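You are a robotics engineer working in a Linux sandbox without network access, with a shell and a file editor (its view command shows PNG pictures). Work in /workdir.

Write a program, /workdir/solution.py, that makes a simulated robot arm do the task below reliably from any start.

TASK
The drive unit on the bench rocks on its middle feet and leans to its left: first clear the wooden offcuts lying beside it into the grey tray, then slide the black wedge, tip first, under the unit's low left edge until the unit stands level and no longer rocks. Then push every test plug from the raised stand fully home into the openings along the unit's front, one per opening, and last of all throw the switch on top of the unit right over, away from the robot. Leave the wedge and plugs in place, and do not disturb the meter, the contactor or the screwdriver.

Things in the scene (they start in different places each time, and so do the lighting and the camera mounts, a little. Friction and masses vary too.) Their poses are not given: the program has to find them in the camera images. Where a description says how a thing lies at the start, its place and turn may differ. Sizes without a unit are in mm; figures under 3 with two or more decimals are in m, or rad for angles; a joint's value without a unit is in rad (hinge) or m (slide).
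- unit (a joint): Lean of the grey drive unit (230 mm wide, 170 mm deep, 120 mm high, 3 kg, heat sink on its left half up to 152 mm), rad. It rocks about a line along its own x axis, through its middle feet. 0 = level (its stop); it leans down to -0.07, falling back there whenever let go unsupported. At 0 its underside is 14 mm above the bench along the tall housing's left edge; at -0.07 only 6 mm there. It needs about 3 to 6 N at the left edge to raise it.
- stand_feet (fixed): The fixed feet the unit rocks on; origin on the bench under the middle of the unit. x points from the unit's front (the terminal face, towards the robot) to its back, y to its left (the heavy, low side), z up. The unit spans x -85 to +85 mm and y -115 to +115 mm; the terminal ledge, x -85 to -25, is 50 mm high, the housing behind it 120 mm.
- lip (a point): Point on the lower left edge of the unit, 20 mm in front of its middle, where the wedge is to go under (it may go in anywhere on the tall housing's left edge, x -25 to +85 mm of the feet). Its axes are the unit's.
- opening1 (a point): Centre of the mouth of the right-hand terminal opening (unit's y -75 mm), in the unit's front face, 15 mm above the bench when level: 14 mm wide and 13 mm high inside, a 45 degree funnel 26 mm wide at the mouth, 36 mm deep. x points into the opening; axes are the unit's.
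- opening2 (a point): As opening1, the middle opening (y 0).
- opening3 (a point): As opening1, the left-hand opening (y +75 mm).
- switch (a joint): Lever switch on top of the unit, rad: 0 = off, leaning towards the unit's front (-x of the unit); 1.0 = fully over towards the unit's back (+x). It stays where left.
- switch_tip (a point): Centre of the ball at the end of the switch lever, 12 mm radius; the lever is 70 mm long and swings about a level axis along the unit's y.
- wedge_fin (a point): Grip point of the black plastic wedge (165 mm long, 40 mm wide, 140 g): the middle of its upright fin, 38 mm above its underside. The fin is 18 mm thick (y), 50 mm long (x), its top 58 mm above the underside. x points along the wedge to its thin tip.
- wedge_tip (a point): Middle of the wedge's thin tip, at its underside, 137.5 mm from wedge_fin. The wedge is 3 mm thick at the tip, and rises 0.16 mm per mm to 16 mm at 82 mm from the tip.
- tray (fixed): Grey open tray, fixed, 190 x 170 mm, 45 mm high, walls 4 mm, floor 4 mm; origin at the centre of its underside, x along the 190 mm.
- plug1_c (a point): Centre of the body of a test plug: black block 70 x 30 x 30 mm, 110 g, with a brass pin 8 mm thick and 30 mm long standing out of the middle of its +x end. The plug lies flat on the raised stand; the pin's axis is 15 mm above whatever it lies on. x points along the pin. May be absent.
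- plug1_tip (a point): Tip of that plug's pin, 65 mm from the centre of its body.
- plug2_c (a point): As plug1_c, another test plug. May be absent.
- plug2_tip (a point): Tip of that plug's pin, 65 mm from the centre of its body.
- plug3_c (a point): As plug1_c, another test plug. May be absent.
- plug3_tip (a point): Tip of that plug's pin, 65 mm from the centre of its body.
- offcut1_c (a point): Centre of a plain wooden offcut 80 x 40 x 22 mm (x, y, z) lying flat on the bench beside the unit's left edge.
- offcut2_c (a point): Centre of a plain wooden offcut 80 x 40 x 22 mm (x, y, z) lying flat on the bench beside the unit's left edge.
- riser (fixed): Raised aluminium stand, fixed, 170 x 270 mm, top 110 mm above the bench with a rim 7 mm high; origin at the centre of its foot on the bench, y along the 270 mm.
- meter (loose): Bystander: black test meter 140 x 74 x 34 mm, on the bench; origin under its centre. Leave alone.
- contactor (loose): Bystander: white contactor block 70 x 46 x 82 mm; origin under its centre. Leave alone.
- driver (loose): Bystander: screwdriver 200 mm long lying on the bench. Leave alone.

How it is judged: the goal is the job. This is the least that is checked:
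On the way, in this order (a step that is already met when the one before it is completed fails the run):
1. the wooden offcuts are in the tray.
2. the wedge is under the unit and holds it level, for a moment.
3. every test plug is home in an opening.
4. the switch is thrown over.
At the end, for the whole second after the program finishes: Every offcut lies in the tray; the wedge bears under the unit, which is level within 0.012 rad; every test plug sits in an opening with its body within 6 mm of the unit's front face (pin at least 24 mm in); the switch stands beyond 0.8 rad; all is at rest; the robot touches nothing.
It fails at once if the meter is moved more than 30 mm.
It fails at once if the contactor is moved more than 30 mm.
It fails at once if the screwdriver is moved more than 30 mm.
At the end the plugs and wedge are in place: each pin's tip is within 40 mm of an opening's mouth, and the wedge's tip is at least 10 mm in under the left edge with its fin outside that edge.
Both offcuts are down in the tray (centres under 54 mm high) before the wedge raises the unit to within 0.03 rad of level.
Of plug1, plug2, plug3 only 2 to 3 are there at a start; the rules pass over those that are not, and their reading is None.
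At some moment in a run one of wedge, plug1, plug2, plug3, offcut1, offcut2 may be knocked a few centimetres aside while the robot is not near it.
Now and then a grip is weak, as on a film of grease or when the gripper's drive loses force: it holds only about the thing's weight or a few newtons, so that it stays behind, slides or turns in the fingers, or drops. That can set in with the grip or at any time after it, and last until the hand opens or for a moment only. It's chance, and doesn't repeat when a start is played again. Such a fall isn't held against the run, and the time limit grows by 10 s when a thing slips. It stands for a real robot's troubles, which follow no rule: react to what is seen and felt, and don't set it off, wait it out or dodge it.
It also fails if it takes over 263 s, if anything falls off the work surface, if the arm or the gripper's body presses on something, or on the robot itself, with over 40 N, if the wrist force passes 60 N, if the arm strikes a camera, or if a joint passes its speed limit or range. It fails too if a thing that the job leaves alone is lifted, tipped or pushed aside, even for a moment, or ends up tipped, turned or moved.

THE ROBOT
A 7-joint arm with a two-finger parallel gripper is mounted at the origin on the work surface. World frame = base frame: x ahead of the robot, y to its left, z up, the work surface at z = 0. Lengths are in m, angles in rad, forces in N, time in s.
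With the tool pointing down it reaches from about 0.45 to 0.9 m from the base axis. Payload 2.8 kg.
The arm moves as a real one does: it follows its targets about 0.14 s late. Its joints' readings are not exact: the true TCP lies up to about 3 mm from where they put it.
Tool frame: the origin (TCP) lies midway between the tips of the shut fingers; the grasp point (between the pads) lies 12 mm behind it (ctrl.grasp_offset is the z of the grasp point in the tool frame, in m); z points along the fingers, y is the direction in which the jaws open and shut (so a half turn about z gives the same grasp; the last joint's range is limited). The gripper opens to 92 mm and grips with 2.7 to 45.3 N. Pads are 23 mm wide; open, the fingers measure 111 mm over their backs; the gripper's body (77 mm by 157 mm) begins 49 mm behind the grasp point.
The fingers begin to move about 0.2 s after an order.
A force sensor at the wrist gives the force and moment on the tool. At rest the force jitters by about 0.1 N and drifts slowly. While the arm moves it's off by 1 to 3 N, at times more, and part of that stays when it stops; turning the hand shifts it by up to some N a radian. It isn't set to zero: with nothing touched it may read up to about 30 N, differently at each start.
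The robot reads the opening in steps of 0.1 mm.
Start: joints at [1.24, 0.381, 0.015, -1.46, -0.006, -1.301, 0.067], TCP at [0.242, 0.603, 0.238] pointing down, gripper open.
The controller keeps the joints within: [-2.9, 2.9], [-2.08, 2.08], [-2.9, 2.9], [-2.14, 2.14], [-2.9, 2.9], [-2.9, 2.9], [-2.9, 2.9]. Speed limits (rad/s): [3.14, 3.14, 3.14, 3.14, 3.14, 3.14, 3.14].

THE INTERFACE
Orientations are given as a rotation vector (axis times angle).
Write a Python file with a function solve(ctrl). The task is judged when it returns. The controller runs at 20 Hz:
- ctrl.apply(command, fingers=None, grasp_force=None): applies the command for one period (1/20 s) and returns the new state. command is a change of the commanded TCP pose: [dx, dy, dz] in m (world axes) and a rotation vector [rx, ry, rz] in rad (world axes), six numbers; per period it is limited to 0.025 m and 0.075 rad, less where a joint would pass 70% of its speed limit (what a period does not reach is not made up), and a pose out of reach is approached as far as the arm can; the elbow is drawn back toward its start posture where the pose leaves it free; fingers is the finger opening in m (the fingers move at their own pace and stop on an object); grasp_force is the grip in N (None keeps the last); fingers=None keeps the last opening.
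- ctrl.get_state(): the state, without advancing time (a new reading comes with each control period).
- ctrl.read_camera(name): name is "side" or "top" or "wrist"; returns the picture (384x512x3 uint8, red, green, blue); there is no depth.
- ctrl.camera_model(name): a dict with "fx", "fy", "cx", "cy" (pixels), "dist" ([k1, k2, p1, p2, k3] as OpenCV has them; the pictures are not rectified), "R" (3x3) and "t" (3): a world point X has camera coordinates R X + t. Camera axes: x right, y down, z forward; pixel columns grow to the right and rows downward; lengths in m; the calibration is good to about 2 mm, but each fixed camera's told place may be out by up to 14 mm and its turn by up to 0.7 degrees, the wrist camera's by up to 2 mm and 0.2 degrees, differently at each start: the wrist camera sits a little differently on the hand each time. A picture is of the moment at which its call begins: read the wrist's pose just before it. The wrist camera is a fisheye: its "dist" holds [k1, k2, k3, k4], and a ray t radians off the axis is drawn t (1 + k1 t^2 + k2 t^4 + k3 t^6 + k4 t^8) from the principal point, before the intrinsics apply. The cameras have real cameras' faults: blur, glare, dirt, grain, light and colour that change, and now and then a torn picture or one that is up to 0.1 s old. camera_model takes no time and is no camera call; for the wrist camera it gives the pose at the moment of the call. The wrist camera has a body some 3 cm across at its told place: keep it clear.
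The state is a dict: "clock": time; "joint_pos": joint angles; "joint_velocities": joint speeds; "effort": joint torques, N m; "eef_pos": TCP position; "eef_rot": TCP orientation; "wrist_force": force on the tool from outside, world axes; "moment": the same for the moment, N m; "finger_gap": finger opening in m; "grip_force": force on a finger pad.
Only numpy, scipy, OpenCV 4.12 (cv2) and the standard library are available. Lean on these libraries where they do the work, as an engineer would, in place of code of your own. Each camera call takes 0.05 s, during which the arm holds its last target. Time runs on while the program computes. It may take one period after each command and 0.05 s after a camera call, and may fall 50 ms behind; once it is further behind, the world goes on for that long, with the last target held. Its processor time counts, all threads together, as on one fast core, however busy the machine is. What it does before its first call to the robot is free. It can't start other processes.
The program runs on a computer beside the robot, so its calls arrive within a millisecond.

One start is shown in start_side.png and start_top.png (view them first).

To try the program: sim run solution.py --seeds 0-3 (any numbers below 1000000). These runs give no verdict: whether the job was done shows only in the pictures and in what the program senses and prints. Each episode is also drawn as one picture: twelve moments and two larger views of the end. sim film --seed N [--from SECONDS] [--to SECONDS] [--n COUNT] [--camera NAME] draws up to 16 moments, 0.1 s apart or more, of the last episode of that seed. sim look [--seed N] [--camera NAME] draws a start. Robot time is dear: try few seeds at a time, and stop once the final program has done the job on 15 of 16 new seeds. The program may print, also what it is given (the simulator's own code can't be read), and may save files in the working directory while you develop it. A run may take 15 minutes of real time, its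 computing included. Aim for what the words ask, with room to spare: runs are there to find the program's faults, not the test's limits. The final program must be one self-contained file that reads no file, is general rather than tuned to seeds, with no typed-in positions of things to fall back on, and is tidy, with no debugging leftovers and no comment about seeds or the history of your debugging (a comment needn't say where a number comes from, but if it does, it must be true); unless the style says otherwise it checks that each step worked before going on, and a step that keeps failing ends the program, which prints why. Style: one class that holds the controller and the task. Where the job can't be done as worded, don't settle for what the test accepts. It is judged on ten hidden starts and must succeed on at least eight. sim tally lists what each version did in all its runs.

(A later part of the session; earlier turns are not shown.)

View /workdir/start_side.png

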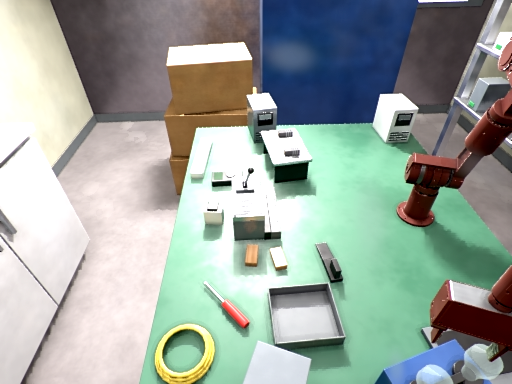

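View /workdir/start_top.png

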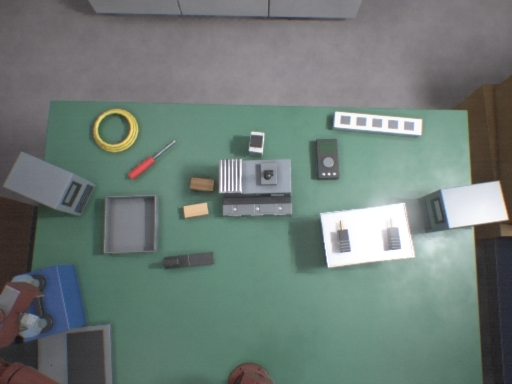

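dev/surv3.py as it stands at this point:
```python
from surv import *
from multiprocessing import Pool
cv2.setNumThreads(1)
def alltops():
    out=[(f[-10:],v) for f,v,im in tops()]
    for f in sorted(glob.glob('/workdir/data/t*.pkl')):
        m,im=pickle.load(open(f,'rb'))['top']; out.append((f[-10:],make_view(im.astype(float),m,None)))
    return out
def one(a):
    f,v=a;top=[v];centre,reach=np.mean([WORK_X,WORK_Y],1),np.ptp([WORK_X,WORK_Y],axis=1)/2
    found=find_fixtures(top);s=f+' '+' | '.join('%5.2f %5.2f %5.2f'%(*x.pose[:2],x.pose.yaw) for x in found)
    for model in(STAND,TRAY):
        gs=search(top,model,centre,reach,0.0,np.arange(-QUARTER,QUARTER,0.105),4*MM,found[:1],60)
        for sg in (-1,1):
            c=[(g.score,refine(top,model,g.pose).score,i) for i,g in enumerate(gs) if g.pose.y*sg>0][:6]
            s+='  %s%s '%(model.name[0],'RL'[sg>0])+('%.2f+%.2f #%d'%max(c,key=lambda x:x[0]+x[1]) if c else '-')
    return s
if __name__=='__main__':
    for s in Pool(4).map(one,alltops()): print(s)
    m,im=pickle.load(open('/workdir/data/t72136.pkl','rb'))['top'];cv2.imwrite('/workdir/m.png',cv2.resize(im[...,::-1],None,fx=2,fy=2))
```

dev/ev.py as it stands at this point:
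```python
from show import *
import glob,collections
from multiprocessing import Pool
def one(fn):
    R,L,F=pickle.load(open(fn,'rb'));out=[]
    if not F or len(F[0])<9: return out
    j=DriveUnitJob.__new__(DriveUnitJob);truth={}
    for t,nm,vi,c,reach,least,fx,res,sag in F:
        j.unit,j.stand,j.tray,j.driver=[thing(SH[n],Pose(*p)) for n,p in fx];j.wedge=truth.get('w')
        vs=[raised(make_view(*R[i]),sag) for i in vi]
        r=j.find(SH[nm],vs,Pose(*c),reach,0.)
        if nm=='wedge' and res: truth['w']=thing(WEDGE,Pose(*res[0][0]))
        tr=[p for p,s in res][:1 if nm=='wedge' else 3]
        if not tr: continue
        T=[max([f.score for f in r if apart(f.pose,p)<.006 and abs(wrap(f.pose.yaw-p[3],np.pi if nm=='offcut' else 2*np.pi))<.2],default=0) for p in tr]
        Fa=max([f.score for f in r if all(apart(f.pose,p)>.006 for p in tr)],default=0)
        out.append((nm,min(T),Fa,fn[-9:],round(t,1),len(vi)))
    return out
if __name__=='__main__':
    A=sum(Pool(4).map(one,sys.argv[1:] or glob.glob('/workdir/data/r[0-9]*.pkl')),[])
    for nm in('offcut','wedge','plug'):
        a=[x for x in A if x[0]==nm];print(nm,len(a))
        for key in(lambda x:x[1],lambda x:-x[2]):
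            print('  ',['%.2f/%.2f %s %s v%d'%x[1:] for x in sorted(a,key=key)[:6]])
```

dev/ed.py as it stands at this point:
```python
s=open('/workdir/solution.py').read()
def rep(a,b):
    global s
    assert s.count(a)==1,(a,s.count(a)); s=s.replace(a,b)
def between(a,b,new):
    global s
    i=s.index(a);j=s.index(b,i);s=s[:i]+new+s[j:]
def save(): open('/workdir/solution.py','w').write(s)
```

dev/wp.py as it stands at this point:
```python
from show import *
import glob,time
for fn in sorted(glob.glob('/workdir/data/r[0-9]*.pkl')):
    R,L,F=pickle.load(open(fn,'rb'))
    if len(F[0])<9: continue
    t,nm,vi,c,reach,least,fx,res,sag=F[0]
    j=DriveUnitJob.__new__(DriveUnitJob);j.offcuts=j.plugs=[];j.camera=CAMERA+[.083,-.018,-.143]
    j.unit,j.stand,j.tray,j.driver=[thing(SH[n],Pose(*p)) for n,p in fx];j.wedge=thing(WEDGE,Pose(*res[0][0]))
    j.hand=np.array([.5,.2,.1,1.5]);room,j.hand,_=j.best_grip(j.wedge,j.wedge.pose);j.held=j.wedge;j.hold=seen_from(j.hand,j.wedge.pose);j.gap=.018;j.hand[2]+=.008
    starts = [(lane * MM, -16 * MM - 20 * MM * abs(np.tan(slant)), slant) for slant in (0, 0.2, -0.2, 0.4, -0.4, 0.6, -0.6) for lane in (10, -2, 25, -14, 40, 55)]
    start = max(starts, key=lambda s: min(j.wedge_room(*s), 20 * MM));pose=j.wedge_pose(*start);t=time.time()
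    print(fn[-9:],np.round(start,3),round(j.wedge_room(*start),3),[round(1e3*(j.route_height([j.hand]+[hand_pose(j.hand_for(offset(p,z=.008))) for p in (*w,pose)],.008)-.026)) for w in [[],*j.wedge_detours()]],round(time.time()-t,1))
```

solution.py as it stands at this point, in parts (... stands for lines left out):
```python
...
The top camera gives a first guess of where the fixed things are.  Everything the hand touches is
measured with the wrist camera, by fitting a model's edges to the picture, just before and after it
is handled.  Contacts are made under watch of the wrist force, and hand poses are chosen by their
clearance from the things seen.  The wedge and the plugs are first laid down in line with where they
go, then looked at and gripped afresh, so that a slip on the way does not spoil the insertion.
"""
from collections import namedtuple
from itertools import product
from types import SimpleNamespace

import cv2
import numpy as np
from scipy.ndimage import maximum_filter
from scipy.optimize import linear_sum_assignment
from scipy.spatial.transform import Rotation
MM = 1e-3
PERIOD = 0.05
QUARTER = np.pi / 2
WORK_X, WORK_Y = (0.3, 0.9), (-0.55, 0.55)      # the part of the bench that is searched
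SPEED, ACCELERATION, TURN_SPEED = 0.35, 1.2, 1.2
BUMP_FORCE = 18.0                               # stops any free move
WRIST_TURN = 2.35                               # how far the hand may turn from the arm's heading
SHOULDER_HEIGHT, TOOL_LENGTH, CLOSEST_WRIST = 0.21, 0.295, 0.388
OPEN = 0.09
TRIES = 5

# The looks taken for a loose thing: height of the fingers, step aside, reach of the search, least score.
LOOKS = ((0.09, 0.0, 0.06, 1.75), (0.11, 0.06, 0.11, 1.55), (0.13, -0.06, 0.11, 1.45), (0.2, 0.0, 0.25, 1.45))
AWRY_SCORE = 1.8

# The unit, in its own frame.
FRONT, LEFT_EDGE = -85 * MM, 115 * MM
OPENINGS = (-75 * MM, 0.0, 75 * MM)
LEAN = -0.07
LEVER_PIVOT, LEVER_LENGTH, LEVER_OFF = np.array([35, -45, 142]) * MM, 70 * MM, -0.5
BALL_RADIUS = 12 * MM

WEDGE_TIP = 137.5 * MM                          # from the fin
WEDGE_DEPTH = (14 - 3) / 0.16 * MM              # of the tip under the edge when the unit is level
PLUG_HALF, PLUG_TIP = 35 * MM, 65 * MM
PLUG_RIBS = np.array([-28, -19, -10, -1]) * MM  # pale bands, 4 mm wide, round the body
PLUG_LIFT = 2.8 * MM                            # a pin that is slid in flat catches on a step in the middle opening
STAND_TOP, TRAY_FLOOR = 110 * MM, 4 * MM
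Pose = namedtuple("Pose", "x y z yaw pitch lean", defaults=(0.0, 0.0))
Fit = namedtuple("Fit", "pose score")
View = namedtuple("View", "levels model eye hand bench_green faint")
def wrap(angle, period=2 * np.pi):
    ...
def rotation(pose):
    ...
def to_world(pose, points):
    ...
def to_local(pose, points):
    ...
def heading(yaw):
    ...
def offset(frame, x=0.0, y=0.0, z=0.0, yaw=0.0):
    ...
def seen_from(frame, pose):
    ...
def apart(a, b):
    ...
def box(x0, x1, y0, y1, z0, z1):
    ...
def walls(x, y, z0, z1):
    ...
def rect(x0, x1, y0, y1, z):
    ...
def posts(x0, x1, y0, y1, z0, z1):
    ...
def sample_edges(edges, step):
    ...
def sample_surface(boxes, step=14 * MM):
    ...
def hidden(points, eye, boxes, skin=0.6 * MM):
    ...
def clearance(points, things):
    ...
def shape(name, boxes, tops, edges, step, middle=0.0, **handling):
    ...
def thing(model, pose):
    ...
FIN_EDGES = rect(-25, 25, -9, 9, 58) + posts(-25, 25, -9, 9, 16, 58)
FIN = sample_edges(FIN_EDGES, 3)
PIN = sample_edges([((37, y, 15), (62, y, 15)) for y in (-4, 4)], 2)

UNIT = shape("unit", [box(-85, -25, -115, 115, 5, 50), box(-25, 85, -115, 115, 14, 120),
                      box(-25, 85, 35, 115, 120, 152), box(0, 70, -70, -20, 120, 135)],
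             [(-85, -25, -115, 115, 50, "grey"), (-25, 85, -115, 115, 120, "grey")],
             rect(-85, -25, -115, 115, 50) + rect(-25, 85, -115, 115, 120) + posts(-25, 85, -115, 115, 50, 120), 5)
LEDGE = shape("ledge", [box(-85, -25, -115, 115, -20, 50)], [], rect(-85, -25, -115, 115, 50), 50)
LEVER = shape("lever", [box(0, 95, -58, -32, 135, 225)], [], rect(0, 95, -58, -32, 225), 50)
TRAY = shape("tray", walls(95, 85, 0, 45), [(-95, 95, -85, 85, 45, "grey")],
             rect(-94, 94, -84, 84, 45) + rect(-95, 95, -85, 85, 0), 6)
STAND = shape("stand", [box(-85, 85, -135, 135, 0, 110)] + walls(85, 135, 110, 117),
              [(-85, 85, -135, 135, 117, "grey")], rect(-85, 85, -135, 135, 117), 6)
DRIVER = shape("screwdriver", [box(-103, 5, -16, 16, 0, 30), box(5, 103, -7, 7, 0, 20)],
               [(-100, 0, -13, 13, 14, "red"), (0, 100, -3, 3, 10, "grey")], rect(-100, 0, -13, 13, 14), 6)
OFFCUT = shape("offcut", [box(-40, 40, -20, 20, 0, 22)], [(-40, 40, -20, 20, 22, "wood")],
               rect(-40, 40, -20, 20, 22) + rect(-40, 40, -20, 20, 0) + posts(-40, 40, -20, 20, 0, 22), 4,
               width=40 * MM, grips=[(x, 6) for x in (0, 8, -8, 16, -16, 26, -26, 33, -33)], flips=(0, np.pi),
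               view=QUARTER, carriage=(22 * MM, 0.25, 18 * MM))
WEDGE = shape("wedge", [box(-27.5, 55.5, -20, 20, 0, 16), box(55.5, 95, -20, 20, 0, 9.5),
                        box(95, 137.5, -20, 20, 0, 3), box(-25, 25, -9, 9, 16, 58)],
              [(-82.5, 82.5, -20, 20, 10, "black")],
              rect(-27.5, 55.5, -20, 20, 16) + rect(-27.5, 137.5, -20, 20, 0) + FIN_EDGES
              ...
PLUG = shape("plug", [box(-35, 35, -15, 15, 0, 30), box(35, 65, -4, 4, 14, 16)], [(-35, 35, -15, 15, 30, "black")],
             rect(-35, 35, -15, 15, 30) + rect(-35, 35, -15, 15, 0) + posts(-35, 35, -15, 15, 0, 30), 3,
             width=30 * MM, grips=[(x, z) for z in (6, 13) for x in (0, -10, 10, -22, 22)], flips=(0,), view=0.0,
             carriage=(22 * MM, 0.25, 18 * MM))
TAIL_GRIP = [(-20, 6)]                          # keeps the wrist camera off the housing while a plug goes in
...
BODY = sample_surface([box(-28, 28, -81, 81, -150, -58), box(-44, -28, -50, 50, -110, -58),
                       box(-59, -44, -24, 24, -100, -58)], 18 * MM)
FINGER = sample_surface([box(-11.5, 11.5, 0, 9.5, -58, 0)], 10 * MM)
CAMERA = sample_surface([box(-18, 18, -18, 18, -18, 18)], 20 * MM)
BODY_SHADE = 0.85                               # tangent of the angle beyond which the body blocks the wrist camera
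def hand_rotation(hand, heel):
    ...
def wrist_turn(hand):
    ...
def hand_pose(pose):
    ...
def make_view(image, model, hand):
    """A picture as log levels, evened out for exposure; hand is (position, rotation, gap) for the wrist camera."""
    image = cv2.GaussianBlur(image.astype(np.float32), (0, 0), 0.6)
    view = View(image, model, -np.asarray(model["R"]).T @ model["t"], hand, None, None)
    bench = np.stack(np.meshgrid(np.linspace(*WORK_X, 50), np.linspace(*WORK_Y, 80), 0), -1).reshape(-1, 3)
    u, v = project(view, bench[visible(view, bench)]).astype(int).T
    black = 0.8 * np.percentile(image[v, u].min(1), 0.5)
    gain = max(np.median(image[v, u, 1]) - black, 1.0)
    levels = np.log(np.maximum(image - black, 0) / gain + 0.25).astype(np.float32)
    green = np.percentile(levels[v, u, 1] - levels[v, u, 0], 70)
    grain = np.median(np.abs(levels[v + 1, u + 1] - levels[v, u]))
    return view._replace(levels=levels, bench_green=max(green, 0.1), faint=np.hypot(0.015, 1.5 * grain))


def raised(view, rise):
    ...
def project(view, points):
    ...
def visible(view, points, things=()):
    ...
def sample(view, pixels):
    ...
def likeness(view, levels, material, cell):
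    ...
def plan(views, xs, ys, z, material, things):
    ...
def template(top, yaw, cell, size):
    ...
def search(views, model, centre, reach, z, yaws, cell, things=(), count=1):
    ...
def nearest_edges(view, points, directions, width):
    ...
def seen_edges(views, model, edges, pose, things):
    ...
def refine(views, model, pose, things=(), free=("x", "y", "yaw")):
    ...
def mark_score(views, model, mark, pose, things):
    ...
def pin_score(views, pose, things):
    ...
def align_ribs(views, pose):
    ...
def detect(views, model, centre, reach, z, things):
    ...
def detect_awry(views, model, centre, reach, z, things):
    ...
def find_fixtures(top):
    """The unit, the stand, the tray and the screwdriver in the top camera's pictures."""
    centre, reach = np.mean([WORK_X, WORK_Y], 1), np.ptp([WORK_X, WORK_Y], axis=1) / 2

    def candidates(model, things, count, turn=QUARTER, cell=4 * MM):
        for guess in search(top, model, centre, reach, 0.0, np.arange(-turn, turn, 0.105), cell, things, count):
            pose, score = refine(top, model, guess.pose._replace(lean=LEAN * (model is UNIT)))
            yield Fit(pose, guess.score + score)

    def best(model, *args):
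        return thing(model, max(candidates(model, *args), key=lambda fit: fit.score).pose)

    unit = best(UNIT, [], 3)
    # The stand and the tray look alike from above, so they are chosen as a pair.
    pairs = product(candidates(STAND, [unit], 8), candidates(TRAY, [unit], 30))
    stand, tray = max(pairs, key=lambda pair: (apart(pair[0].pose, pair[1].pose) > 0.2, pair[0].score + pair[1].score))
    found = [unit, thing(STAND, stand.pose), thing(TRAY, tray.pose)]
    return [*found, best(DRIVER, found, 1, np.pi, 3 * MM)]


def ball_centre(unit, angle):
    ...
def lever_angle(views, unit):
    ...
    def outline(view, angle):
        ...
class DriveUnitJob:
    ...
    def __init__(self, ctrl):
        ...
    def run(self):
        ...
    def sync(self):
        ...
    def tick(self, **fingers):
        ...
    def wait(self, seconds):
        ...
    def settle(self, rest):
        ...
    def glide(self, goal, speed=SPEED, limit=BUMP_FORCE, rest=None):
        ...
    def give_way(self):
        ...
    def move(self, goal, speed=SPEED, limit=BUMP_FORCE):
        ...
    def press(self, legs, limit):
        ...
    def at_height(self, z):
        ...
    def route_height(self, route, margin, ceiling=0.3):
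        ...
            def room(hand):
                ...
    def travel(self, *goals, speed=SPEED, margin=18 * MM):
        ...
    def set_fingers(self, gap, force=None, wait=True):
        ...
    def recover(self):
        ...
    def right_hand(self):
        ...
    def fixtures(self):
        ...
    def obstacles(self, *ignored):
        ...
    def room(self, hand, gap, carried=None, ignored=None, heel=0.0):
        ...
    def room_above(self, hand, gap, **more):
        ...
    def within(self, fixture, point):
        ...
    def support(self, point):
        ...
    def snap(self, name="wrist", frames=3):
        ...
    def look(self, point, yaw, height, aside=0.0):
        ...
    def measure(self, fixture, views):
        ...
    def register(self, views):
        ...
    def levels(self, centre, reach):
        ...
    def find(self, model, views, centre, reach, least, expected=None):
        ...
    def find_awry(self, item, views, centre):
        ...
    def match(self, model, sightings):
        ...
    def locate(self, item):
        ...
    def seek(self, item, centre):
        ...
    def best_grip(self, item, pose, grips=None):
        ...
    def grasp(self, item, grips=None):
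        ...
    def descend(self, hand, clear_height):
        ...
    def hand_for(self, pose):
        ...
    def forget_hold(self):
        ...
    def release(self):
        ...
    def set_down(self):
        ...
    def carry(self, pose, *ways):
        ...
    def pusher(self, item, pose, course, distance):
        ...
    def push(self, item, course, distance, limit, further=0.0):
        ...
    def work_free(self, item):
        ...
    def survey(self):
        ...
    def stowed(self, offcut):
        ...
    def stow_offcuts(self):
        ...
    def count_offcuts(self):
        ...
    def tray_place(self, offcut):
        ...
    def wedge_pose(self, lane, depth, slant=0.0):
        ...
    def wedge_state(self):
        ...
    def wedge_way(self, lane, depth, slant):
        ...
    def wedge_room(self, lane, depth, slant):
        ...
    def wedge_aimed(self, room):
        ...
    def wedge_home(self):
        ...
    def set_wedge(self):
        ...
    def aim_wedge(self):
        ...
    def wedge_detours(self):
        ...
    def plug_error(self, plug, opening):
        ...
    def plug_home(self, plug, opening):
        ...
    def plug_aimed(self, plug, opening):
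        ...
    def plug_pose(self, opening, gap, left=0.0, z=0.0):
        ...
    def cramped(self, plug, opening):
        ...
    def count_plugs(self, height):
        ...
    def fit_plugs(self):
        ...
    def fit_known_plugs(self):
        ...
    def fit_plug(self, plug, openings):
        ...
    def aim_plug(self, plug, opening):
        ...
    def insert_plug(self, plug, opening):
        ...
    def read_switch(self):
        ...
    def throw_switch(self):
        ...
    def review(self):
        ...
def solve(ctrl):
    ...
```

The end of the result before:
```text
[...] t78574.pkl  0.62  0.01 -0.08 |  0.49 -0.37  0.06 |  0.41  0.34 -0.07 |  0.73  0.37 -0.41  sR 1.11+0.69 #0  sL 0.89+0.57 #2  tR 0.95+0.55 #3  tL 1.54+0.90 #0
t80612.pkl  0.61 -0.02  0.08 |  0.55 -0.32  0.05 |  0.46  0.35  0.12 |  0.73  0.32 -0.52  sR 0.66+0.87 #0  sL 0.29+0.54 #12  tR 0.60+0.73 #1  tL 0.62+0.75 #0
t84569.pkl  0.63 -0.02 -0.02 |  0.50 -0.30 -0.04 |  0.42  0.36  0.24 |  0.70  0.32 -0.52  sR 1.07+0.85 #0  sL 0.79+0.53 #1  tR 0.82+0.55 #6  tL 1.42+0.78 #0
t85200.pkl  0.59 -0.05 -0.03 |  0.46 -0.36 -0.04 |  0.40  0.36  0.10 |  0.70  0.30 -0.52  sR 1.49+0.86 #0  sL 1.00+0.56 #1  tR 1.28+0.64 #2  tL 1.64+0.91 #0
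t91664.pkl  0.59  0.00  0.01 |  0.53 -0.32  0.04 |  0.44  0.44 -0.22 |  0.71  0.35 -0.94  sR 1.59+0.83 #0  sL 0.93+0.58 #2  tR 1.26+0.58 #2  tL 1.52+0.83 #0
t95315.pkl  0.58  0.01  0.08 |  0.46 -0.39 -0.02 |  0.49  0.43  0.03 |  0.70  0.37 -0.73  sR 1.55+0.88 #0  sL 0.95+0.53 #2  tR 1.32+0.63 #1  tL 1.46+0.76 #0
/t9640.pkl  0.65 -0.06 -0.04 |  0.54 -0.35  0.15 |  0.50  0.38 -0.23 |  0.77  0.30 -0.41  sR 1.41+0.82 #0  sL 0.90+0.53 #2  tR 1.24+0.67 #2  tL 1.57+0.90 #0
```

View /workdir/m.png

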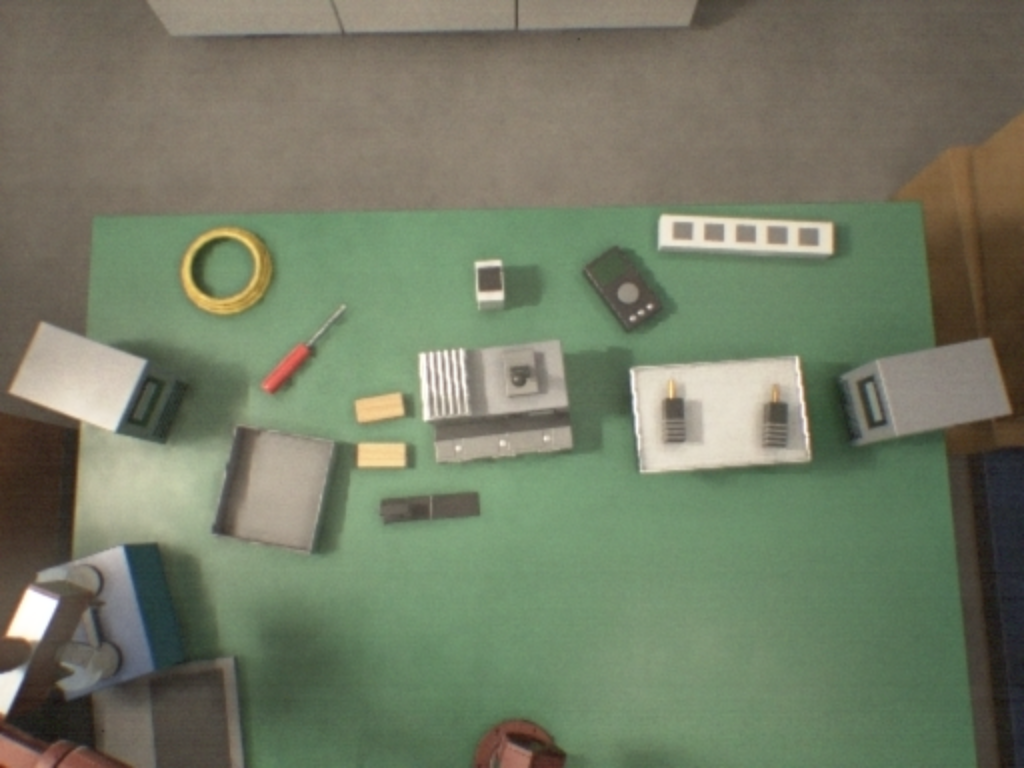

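```bash
cd /workdir/dev && cat > wb.py <<'E'
from surv3 import *
bench = np.stack(np.meshgrid(np.linspace(*WORK_X, 50), np.linspace(*WORK_Y, 80), 0), -1).reshape(-1, 3)
def stats(v,pts):
    pts=pts[visible(v,pts)]
    if len(pts)<10: return np.full(2,np.nan)
    r,g,b=sample(v,project(v,pts[None]))[0].T; return np.array([np.median(r-b),np.median(g-r)])
def bstat(v):
    pts=bench[visible(v,bench)];r,g,b=sample(v,project(v,pts[None]))[0].T
    m=(2*g-r-b)>np.median(2*g-r-b)
    return np.median((r-b)[m]),np.median((g-(r+b)/2)[m])
def patch(p,x0,x1,y0,y1,z): return to_world(p,np.stack(np.meshgrid(np.linspace(x0,x1,8),np.linspace(y0,y1,8),z),-1).reshape(-1,3))
def one(a):
    f,v=a;u,s,t,d=find_fixtures([v])
    return [*bstat(v),stats(v,patch(u.pose,-.02,.08,-.11,.02,.12))[0],stats(v,patch(s.pose,-.07,.07,-.12,.12,.11))[0],stats(v,patch(t.pose,-.07,.07,-.07,.07,0))[0]]
if __name__=='__main__':
    np.set_printoptions(precision=2,suppress=True)
    A=np.array(Pool(4).map(one,alltops()));print(A[np.argsort(A[:,2])][::2])
    W=[]
    for f in sorted(glob.glob('/workdir/data/r[0-9]*.pkl')):
        R,L,F=pickle.load(open(f,'rb'));fx=dict(F[0][6]);u=Pose(*fx['unit'])
        for i in (3,len(R)-1):
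            v=make_view(R[i][0].astype(float),*R[i][1:]);W.append([*bstat(v),stats(v,patch(u,-.02,.08,-.11,.02,.12))[0]])
    W=np.array(W);print(W[np.argsort(W[:,2])][::2])
E
python3 wb.py
```

```text
[[-0.38  0.28 -0.23 -0.19 -0.19]
 [-0.31  0.31 -0.19 -0.12 -0.17]
 [-0.2   0.28 -0.09 -0.   -0.07]
 [-0.19  0.25 -0.08 -0.05 -0.04]
 [-0.2   0.28 -0.08 -0.05 -0.05]
 [-0.18  0.27 -0.08  0.    0.  ]
 [-0.19  0.28 -0.08  0.   -0.06]
 [-0.21  0.3  -0.07  0.   -0.04]
 [-0.24  0.28 -0.07 -0.03 -0.07]
 [-0.19  0.25 -0.06 -0.03 -0.06]
 [-0.2   0.29 -0.06 -0.04 -0.03]
 [-0.2   0.29 -0.06 -0.01 -0.03]
 [-0.16  0.3  -0.06  0.01 -0.03]
 [-0.17  0.3  -0.06 -0.06 -0.03]
 [-0.2   0.29 -0.05  0.   -0.01]
 [-0.19  0.3  -0.05 -0.02 -0.05]
 [-0.15  0.28 -0.05  0.   -0.01]
 [-0.19  0.27 -0.04  0.   -0.03]
 [-0.11  0.23 -0.04  0.   -0.04]
 [-0.14  0.3  -0.04 -0.   -0.  ]
 [-0.15  0.25 -0.03 -0.03 -0.01]
 [-0.16  0.25 -0.03 -0.02 -0.04]
 [-0.15  0.25 -0.03  0.   -0.02]
 [-0.19  0.23 -0.02  0.    0.  ]
 [-0.14  0.27 -0.01  0.01 -0.01]
 [-0.09  0.31 -0.    0.04  0.01]
 [-0.08  0.35  0.04  0.03  0.08]
 [ 0.    0.25  0.09  0.15  0.14]
 [ 0.03  0.3   0.14  0.13  0.17]]
[[-0.47  0.33 -0.38]
 [-0.41  0.33 -0.33]
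 [-0.42  0.34 -0.32]
 [-0.37  0.36 -0.27]
 [-0.28  0.3  -0.19]
 [-0.4   0.46 -0.19]
 [-0.31  0.32 -0.17]
 [-0.29  0.35 -0.16]
 [-0.29  0.31 -0.16]
 [-0.25  0.3  -0.16]
 [-0.25  0.31 -0.15]
 [-0.2   0.23 -0.15]
 [-0.25  0.29 -0.15]
 [-0.26  0.36 -0.15]
 [-0.24  0.29 -0.14]
 [-0.29  0.35 -0.14]
 [-0.3   0.39 -0.14]
 [-0.26  0.33 -0.13]
 [-0.25  0.33 -0.13]
 [-0.27  0.31 -0.13]
 [-0.25  0.3  -0.12]
 [-0.34  0.39 -0.12]
 [-0.23  0.28 -0.11]
 [-0.3   0.39 -0.11]
 [-0.26  0.37 -0.1 ]
 [-0.07  0.31  0.01]]
```

```bash
cd /workdir/dev && time python3 ev.py && cp ../solution.py ../solution_prev.py && python3 - <<'E'
from ed import *
rep('''    black = 0.8 * np.percentile(image[v, u].min(1), 0.5)
''','''    r, g, b = np.log(image[v, u] + 1).T
    greenness = 2 * g - r - b
    cast = np.median((r - b)[greenness >= np.median(greenness)]) - BENCH_WARMTH
    image = image * np.exp(np.float32([-0.5, 0, 0.5]) * cast)
    black = 0.8 * np.percentile(image[v, u].min(1), 0.5)
''')
rep('''evened out for exposure; hand is (position, rotation, gap) for the wrist camera."""''','''evened out for exposure and colour cast by means of the green bench.

    hand is (position, rotation, gap) for the wrist camera, None for a fixed one.
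    """''')
rep('''AWRY_SCORE = 1.8
''','''AWRY_SCORE = 1.8
BENCH_WARMTH = -0.22                            # log of red over blue that the bench is brought to
''')
rep('''    # The stand and the tray look alike from above, so they are chosen as a pair.
    pairs = product(candidates(STAND, [unit], 8), candidates(TRAY, [unit], 30))
    stand, tray = max(pairs, key=lambda pair: (apart(pair[0].pose, pair[1].pose) > 0.2, pair[0].score + pair[1].score))
''','''    # The stand and the tray look alike from above, so they are chosen as a pair that leaves room for all three.
    def merit(pair):
        spacing = min(apart(a.pose, b.pose) for a, b in combinations((unit, *pair), 2))
        return spacing > 0.2, pair[0].score + pair[1].score

    stand, tray = max(product(candidates(STAND, [unit], 12), candidates(TRAY, [unit], 40)), key=merit)
''')
rep('''    unit = best(UNIT, [], 3)
    # The''','''    unit = best(UNIT, [], 3)

    # The''')
rep("import product","import combinations, product")
rep("box(0, 95, -58, -32, 135, 225)], [], rect(0, 95, -58, -32, 225)","box(-12, 82, -58, -32, 135, 225)], [], rect(-12, 82, -58, -32, 225)")
save()
E
python3 wb.py | awk 'NR%3==1'; python3 ev.py; python3 surv3.py | awk '{print $1,$2,$3,$6,$7,$8,$10,$11,$12,$14,$15,$17,$18,$21,$24,$27,$28}'
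```

```text
offcut 160
   ['1.85/1.67 14130.pkl 28.8 v1', '1.94/0.97 14130.pkl 30.0 v1', '1.96/0.87 78292.pkl 23.4 v4', '2.14/0.00 17337.pkl 38.9 v1', '2.20/1.29 54626.pkl 34.1 v1', '2.20/0.00 54626.pkl 9.4 v3']
   ['1.85/1.67 14130.pkl 28.8 v1', '2.59/1.47 11703.pkl 32.9 v1', '2.63/1.39 24864.pkl 13.7 v1', '2.43/1.31 77095.pkl 31.3 v1', '2.52/1.29 52823.pkl 32.5 v1', '2.20/1.29 54626.pkl 34.1 v1']
wedge 135
   ['1.44/0.00 48609.pkl 37.8 v2', '1.47/0.00 69006.pkl 62.2 v2', '1.51/0.00 69006.pkl 120.3 v1', '1.54/0.00 67339.pkl 63.8 v1', '1.56/1.11 11703.pkl 127.5 v2', '1.58/0.00 54626.pkl 53.6 v1']
   ['2.32/1.37 93493.pkl 13.6 v1', '1.80/1.32 54626.pkl 141.2 v1', '1.83/1.27 24864.pkl 116.8 v1', '1.93/1.24 41634.pkl 113.0 v1', '1.72/1.23 44811.pkl 57.8 v1', '1.85/1.23 98366.pkl 124.2 v1']
plug 272
   ['0.00/0.00 78292.pkl 94.5 v1', '0.00/0.00 78292.pkl 109.7 v1', '0.00/0.00 78292.pkl 142.0 v1', '0.00/0.00 78292.pkl 156.7 v1', '0.00/0.00 78292.pkl 188.8 v1', '0.00/0.00 78292.pkl 203.5 v1']
   ['2.60/1.56 41634.pkl 58.4 v2', '2.72/1.56 17337.pkl 111.3 v1', '2.00/1.55 54626.pkl 57.8 v2', '2.19/1.54 41634.pkl 82.3 v2', '2.27/1.54 11703.pkl 59.5 v2', '2.26/1.54 25809.pkl 65.2 v2']
[[-0.39  0.26 -0.22 -0.18 -0.21]
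 [-0.27  0.24 -0.19 -0.27 -0.14]
 [-0.24  0.23 -0.17 -0.13 -0.17]
 [-0.28  0.3  -0.16 -0.1  -0.13]
 [-0.3   0.28 -0.15 -0.09 -0.12]
 [-0.27  0.28 -0.14 -0.11 -0.12]
 [-0.27  0.25 -0.13 -0.05 -0.09]
 [-0.26  0.29 -0.12 -0.08 -0.1 ]
 [-0.25  0.27 -0.11 -0.06 -0.11]
 [-0.22  0.3  -0.08 -0.05 -0.08]
 [-0.25  0.38 -0.1 ]
 [-0.16  0.34 -0.07]
 [-0.16  0.3  -0.05]
 [-0.26  0.39 -0.05]
 [-0.14  0.34 -0.03]
 [-0.16  0.34 -0.02]
 [-0.17  0.38 -0.  ]
 [-0.16  0.36  0.01]
 [-0.15  0.36  0.03]]
offcut 160
   ['1.83/1.70 14130.pkl 28.8 v1', '1.89/0.99 14130.pkl 30.0 v1', '1.97/0.88 78292.pkl 23.4 v4', '2.13/0.00 17337.pkl 38.9 v1', '2.21/0.00 54626.pkl 9.4 v3', '2.22/0.97 96496.pkl 32.7 v1']
   ['1.83/1.70 14130.pkl 28.8 v1', '2.62/1.49 11703.pkl 32.9 v1', '2.63/1.46 24864.pkl 13.7 v1', '2.38/1.33 54626.pkl 138.6 v1', '2.42/1.33 77095.pkl 31.3 v1', '2.35/1.30 54626.pkl 34.1 v1']
wedge 135
   ['1.43/0.00 48609.pkl 37.8 v2', '1.46/0.00 69006.pkl 62.2 v2', '1.49/0.41 69006.pkl 120.3 v1', '1.58/0.00 67339.pkl 63.8 v1', '1.61/0.00 77095.pkl 101.4 v1', '1.61/0.00 78296.pkl 126.4 v2']
   ['2.31/1.37 93493.pkl 13.6 v1', '2.04/1.31 54626.pkl 141.2 v1', '1.83/1.27 24864.pkl 116.8 v1', '1.86/1.24 98366.pkl 124.2 v1', '1.70/1.24 44811.pkl 57.8 v1', '1.89/1.23 41634.pkl 113.0 v1']
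plug 272
   ['0.00/0.00 78292.pkl 94.5 v1', '0.00/0.00 78292.pkl 109.7 v1', '0.00/0.00 78292.pkl 142.0 v1', '0.00/0.00 78292.pkl 156.7 v1', '0.00/0.00 78292.pkl 188.8 v1', '0.00/0.00 78292.pkl 203.5 v1']
   ['2.54/1.56 41634.pkl 58.4 v2', '2.01/1.55 41634.pkl 82.3 v2', '2.39/1.55 54626.pkl 57.8 v2', '2.30/1.54 25809.pkl 65.2 v2', '2.23/1.53 96496.pkl 60.5 v2', '2.12/1.51 98366.pkl 57.5 v2']
r11703.pkl 0.64 0.03 0.55 -0.31 0.13 0.40 0.44 -0.02 0.68 0.32 sR 1.63+0.88 0.96+0.60 1.36+0.67 1.54+0.86 #0
r14130.pkl 0.64 -0.04 0.50 -0.35 0.12 0.51 0.35 0.12 0.72 0.31 sR 1.67+0.96 0.94+0.51 1.21+0.64 1.55+0.75 #0
r17337.pkl 0.63 0.04 0.50 -0.32 0.18 0.40 0.40 -0.13 0.70 0.39 sR 1.36+0.82 0.89+0.58 1.18+0.50 1.58+0.93 #0
r19751.pkl 0.56 -0.08 0.47 -0.40 -0.24 0.41 0.36 0.05 0.73 0.33 sR 1.52+0.84 0.83+0.49 1.27+0.63 1.58+0.86 #0
r21832.pkl 0.57 -0.04 0.50 -0.35 0.06 0.42 0.41 -0.24 0.70 0.38 sR 1.56+0.84 0.73+0.58 1.20+0.67 1.40+0.88 #0
r24864.pkl 0.64 -0.06 0.52 -0.36 0.20 0.46 0.40 0.18 0.69 0.38 sR 1.57+0.77 0.94+0.55 1.31+0.73 1.55+0.79 #0
r25809.pkl 0.63 -0.09 0.49 -0.38 -0.25 0.45 0.41 -0.05 0.69 0.33 sR 1.56+0.86 0.91+0.55 1.28+0.52 1.52+0.88 #0
r41634.pkl 0.61 -0.06 0.47 -0.37 -0.13 0.43 0.37 -0.19 0.71 0.34 sR 1.65+0.85 0.92+0.55 1.35+0.56 1.60+0.90 #0
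r44811.pkl 0.58 -0.08 0.50 -0.36 -0.11 0.48 0.43 -0.23 0.70 0.31 sR 1.45+0.88 0.93+0.58 1.21+0.51 1.51+0.87 #0
r48609.pkl 0.66 -0.04 0.53 -0.36 -0.02 0.42 0.37 -0.24 0.70 0.34 sR 1.57+0.89 0.93+0.62 1.27+0.59 1.55+0.89 #0
r50684.pkl 0.60 0.02 0.47 -0.35 -0.01 0.48 0.44 0.14 0.69 0.38 sR 1.54+0.91 0.90+0.58 1.13+0.63 1.49+0.81 #0
r52823.pkl 0.57 0.05 0.49 -0.32 0.05 0.43 0.46 0.15 0.71 0.38 sR 1.49+0.85 0.91+0.67 1.28+0.66 1.53+0.84 #0
r54626.pkl 0.58 -0.08 0.45 -0.34 -0.18 0.40 0.40 0.24 0.72 0.34 sR 1.61+0.94 0.75+0.59 1.29+0.61 1.25+0.81 #2
/r6157.pkl 0.65 0.03 0.47 -0.33 -0.11 0.50 0.39 0.14 0.73 0.37 sR 1.67+0.90 0.74+0.56 1.35+0.56 1.53+0.81 #0
r67339.pkl 0.56 -0.07 0.44 -0.35 -0.05 0.39 0.44 -0.11 0.67 0.32 sR 1.09+0.56 0.91+0.53 0.93+0.39 1.48+0.84 #0
r69006.pkl 0.63 -0.06 0.47 -0.35 -0.04 0.40 0.41 0.07 0.66 0.31 sR 0.87+0.65 0.94+0.59 0.78+0.50 1.57+0.88 #0
r75565.pkl 0.62 -0.03 0.48 -0.31 0.07 0.47 0.39 -0.18 0.74 0.32 sR 1.53+0.86 0.81+0.54 1.30+0.70 1.47+0.81 #0
r77095.pkl 0.57 0.01 0.44 -0.36 0.15 0.50 0.43 -0.14 0.72 0.29 sR 1.22+0.70 0.87+0.60 1.17+0.50 1.50+0.87 #0
r78292.pkl 0.61 0.01 0.58 -0.30 0.05 0.51 0.43 0.15 0.73 0.31 sR 1.46+0.83 0.86+0.59 1.18+0.52 1.33+0.73 #0
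r78296.pkl 0.59 -0.04 0.49 -0.37 -0.15 0.45 0.44 0.25 0.73 0.30 sR 1.50+0.81 0.82+0.61 1.32+0.69 1.50+0.82 #0
r89303.pkl 0.64 -0.04 0.53 -0.33 0.27 0.46 0.47 -0.03 0.71 0.39 sR 1.52+0.83 0.82+0.53 1.28+0.59 0.94+0.72 #7
r93493.pkl 0.62 -0.02 0.46 -0.41 0.00 0.41 0.36 0.09 0.71 0.30 sR 1.26+0.83 0.89+0.50 1.04+0.55 1.55+0.85 #0
/r9464.pkl 0.59 0.03 0.47 -0.39 0.11 0.46 0.44 0.22 0.70 0.38 sR 1.60+0.85 0.76+0.52 1.29+0.69 1.41+0.79 #0
r96496.pkl 0.62 0.02 0.55 -0.40 0.09 0.51 0.39 -0.18 0.72 0.30 sR 1.65+0.88 0.70+0.64 1.32+0.66 1.47+0.81 #0
r98366.pkl 0.65 -0.04 0.51 -0.32 0.06 0.50 0.39 0.08 0.73 0.34 sR 1.45+0.84 0.81+0.47 1.19+0.61 1.39+0.77 #0
r99090.pkl 0.57 -0.02 0.50 -0.39 -0.04 0.41 0.41 -0.16 0.76 0.34 sR 1.47+0.73 0.92+0.56 1.30+0.70 1.50+0.90 #0
t11986.pkl 0.59 -0.00 0.51 -0.29 0.12 0.49 0.39 -0.12 0.71 0.39 sR 1.31+0.89 0.82+0.48 1.01+0.55 1.37+0.81 #0
t17547.pkl 0.58 0.06 0.52 -0.37 -0.11 0.43 0.42 -0.20 0.69 0.36 sR 1.61+0.90 0.78+0.55 1.34+0.54 1.27+0.87 #1
t21403.pkl 0.60 -0.02 0.49 -0.37 -0.16 0.46 0.43 0.19 0.75 0.34 sR 1.30+0.82 0.93+0.63 1.18+0.52 1.59+0.90 #0
t23964.pkl 0.65 -0.00 0.50 -0.30 0.16 0.50 0.43 -0.14 0.75 0.32 sR 1.56+0.97 0.89+0.58 1.31+0.66 1.40+0.89 #0
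t26904.pkl 0.59 0.00 0.50 -0.34 -0.22 0.47 0.42 0.10 0.73 0.38 sR 1.66+0.87 0.97+0.54 1.35+0.59 1.56+0.82 #0
t27809.pkl 0.53 -0.03 0.45 -0.35 -0.05 0.48 0.45 0.13 0.73 0.39 sR 1.45+0.85 0.68+0.55 1.19+0.61 1.29+0.71 #0
t32663.pkl 0.68 -0.04 0.50 -0.39 -0.15 0.48 0.40 0.20 0.73 0.33 sR 1.10+0.81 0.95+0.59 0.93+0.51 1.62+0.88 #0
/t3349.pkl 0.67 -0.09 0.54 -0.38 -0.17 0.45 0.42 -0.06 0.72 0.36 sR 1.35+0.79 0.89+0.53 1.26+0.49 1.42+0.72 #0
/t3692.pkl 0.57 -0.03 0.51 -0.33 -0.02 0.47 0.43 -0.20 0.72 0.35 sR 1.63+0.83 0.80+0.54 1.32+0.60 1.38+0.86 #0
t37363.pkl 0.62 -0.09 0.56 -0.37 0.04 0.40 0.33 -0.03 0.70 0.36 sR 1.63+0.87 0.95+0.49 1.34+0.62 1.57+0.83 #0
/t3814.pkl 0.59 0.02 0.53 -0.30 -0.02 0.42 0.47 0.10 0.73 0.34 sR 1.56+0.90 0.94+0.55 1.27+0.62 1.54+0.89 #0
t39324.pkl 0.55 -0.06 0.52 -0.36 0.18 0.41 0.43 -0.08 0.72 0.36 sR 1.40+0.87 0.91+0.61 1.27+0.56 1.51+0.85 #0
t41258.pkl 0.61 -0.07 0.50 -0.36 -0.13 0.42 0.42 0.02 0.75 0.34 sR 1.54+0.79 0.94+0.49 1.35+0.61 1.52+0.84 #0
t41453.pkl 0.59 -0.09 0.47 -0.39 -0.09 0.45 0.44 -0.03 0.69 0.39 sR 1.62+0.93 0.94+0.59 1.33+0.64 1.56+0.88 #0
t42020.pkl 0.65 -0.03 0.54 -0.33 0.12 0.43 0.37 -0.02 0.70 0.32 sR 1.61+0.90 0.86+0.50 1.26+0.68 1.56+0.90 #0
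t47279.pkl 0.58 -0.03 0.48 -0.36 -0.15 0.52 0.35 0.16 0.74 0.40 sR 1.20+0.90 0.93+0.52 1.05+0.55 1.50+0.77 #0
t49642.pkl 0.64 -0.10 0.47 -0.39 -0.15 0.47 0.37 0.09 0.70 0.33 sR 1.19+0.87 0.97+0.57 0.97+0.49 1.60+0.83 #0
t61193.pkl 0.55 -0.01 0.48 -0.31 -0.12 0.48 0.46 0.03 0.70 0.34 sR 1.67+0.97 0.94+0.39 1.33+0.54 1.33+0.68 #1
/t6450.pkl 0.58 0.03 0.50 -0.39 -0.10 0.47 0.39 0.05 0.70 0.30 sR 1.62+0.92 0.91+0.53 1.25+0.61 1.35+0.71 #0
t65184.pkl 0.67 -0.08 0.55 -0.37 0.09 0.43 0.43 0.17 0.70 0.37 sR 1.61+0.82 0.71+0.47 1.27+0.61 1.24+0.70 #1
t71338.pkl 0.57 -0.06 0.52 -0.34 -0.04 0.42 0.43 -0.06 0.74 0.38 sR 1.54+0.94 0.98+0.53 1.32+0.55 1.48+0.72 #0
t72136.pkl 0.59 0.02 0.56 -0.33 0.05 0.46 0.40 -0.20 0.70 0.36 sR 1.52+0.91 0.77+0.52 1.28+0.62 1.37+0.69 #0
t72696.pkl 0.62 -0.07 0.50 -0.41 -0.04 0.52 0.34 -0.15 0.74 0.28 sR 1.55+0.67 0.87+0.56 1.27+0.69 1.50+0.91 #0
t75512.pkl 0.60 -0.04 0.49 -0.32 -0.08 0.46 0.44 0.05 0.70 0.33 sR 1.61+0.81 0.90+0.58 1.33+0.66 1.56+0.85 #0
t78574.pkl 0.62 0.01 0.49 -0.37 0.06 0.41 0.34 -0.07 0.73 0.37 sR 1.16+0.69 0.89+0.57 1.04+0.55 1.55+0.90 #0
t80612.pkl 0.61 -0.02 0.55 -0.32 0.05 0.45 0.36 0.13 0.73 0.32 sR 1.44+0.87 0.94+0.50 1.30+0.49 1.56+0.84 #0
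t84569.pkl 0.63 -0.02 0.50 -0.30 -0.04 0.42 0.36 0.24 0.70 0.31 sR 1.24+0.85 0.85+0.53 1.01+0.55 1.55+0.77 #0
t85200.pkl 0.59 -0.05 0.46 -0.36 -0.04 0.40 0.36 0.10 0.70 0.30 sR 1.55+0.86 1.00+0.56 1.28+0.64 1.64+0.91 #0
t91664.pkl 0.59 0.00 0.53 -0.32 0.04 0.44 0.44 -0.22 0.71 0.35 sR 1.58+0.82 0.93+0.58 1.26+0.58 1.52+0.83 #0
t95315.pkl 0.58 0.01 0.46 -0.39 -0.02 0.49 0.43 0.03 0.70 0.37 sR 1.61+0.88 0.99+0.53 1.35+0.63 1.53+0.76 #0
/t9640.pkl 0.65 -0.06 0.54 -0.35 0.15 0.50 0.38 -0.23 0.77 0.30 sR 1.11+0.81 0.91+0.54 1.07+0.67 1.57+0.90 #0

real	0m45.360s
user	2m38.703s
sys	0m1.634s
```

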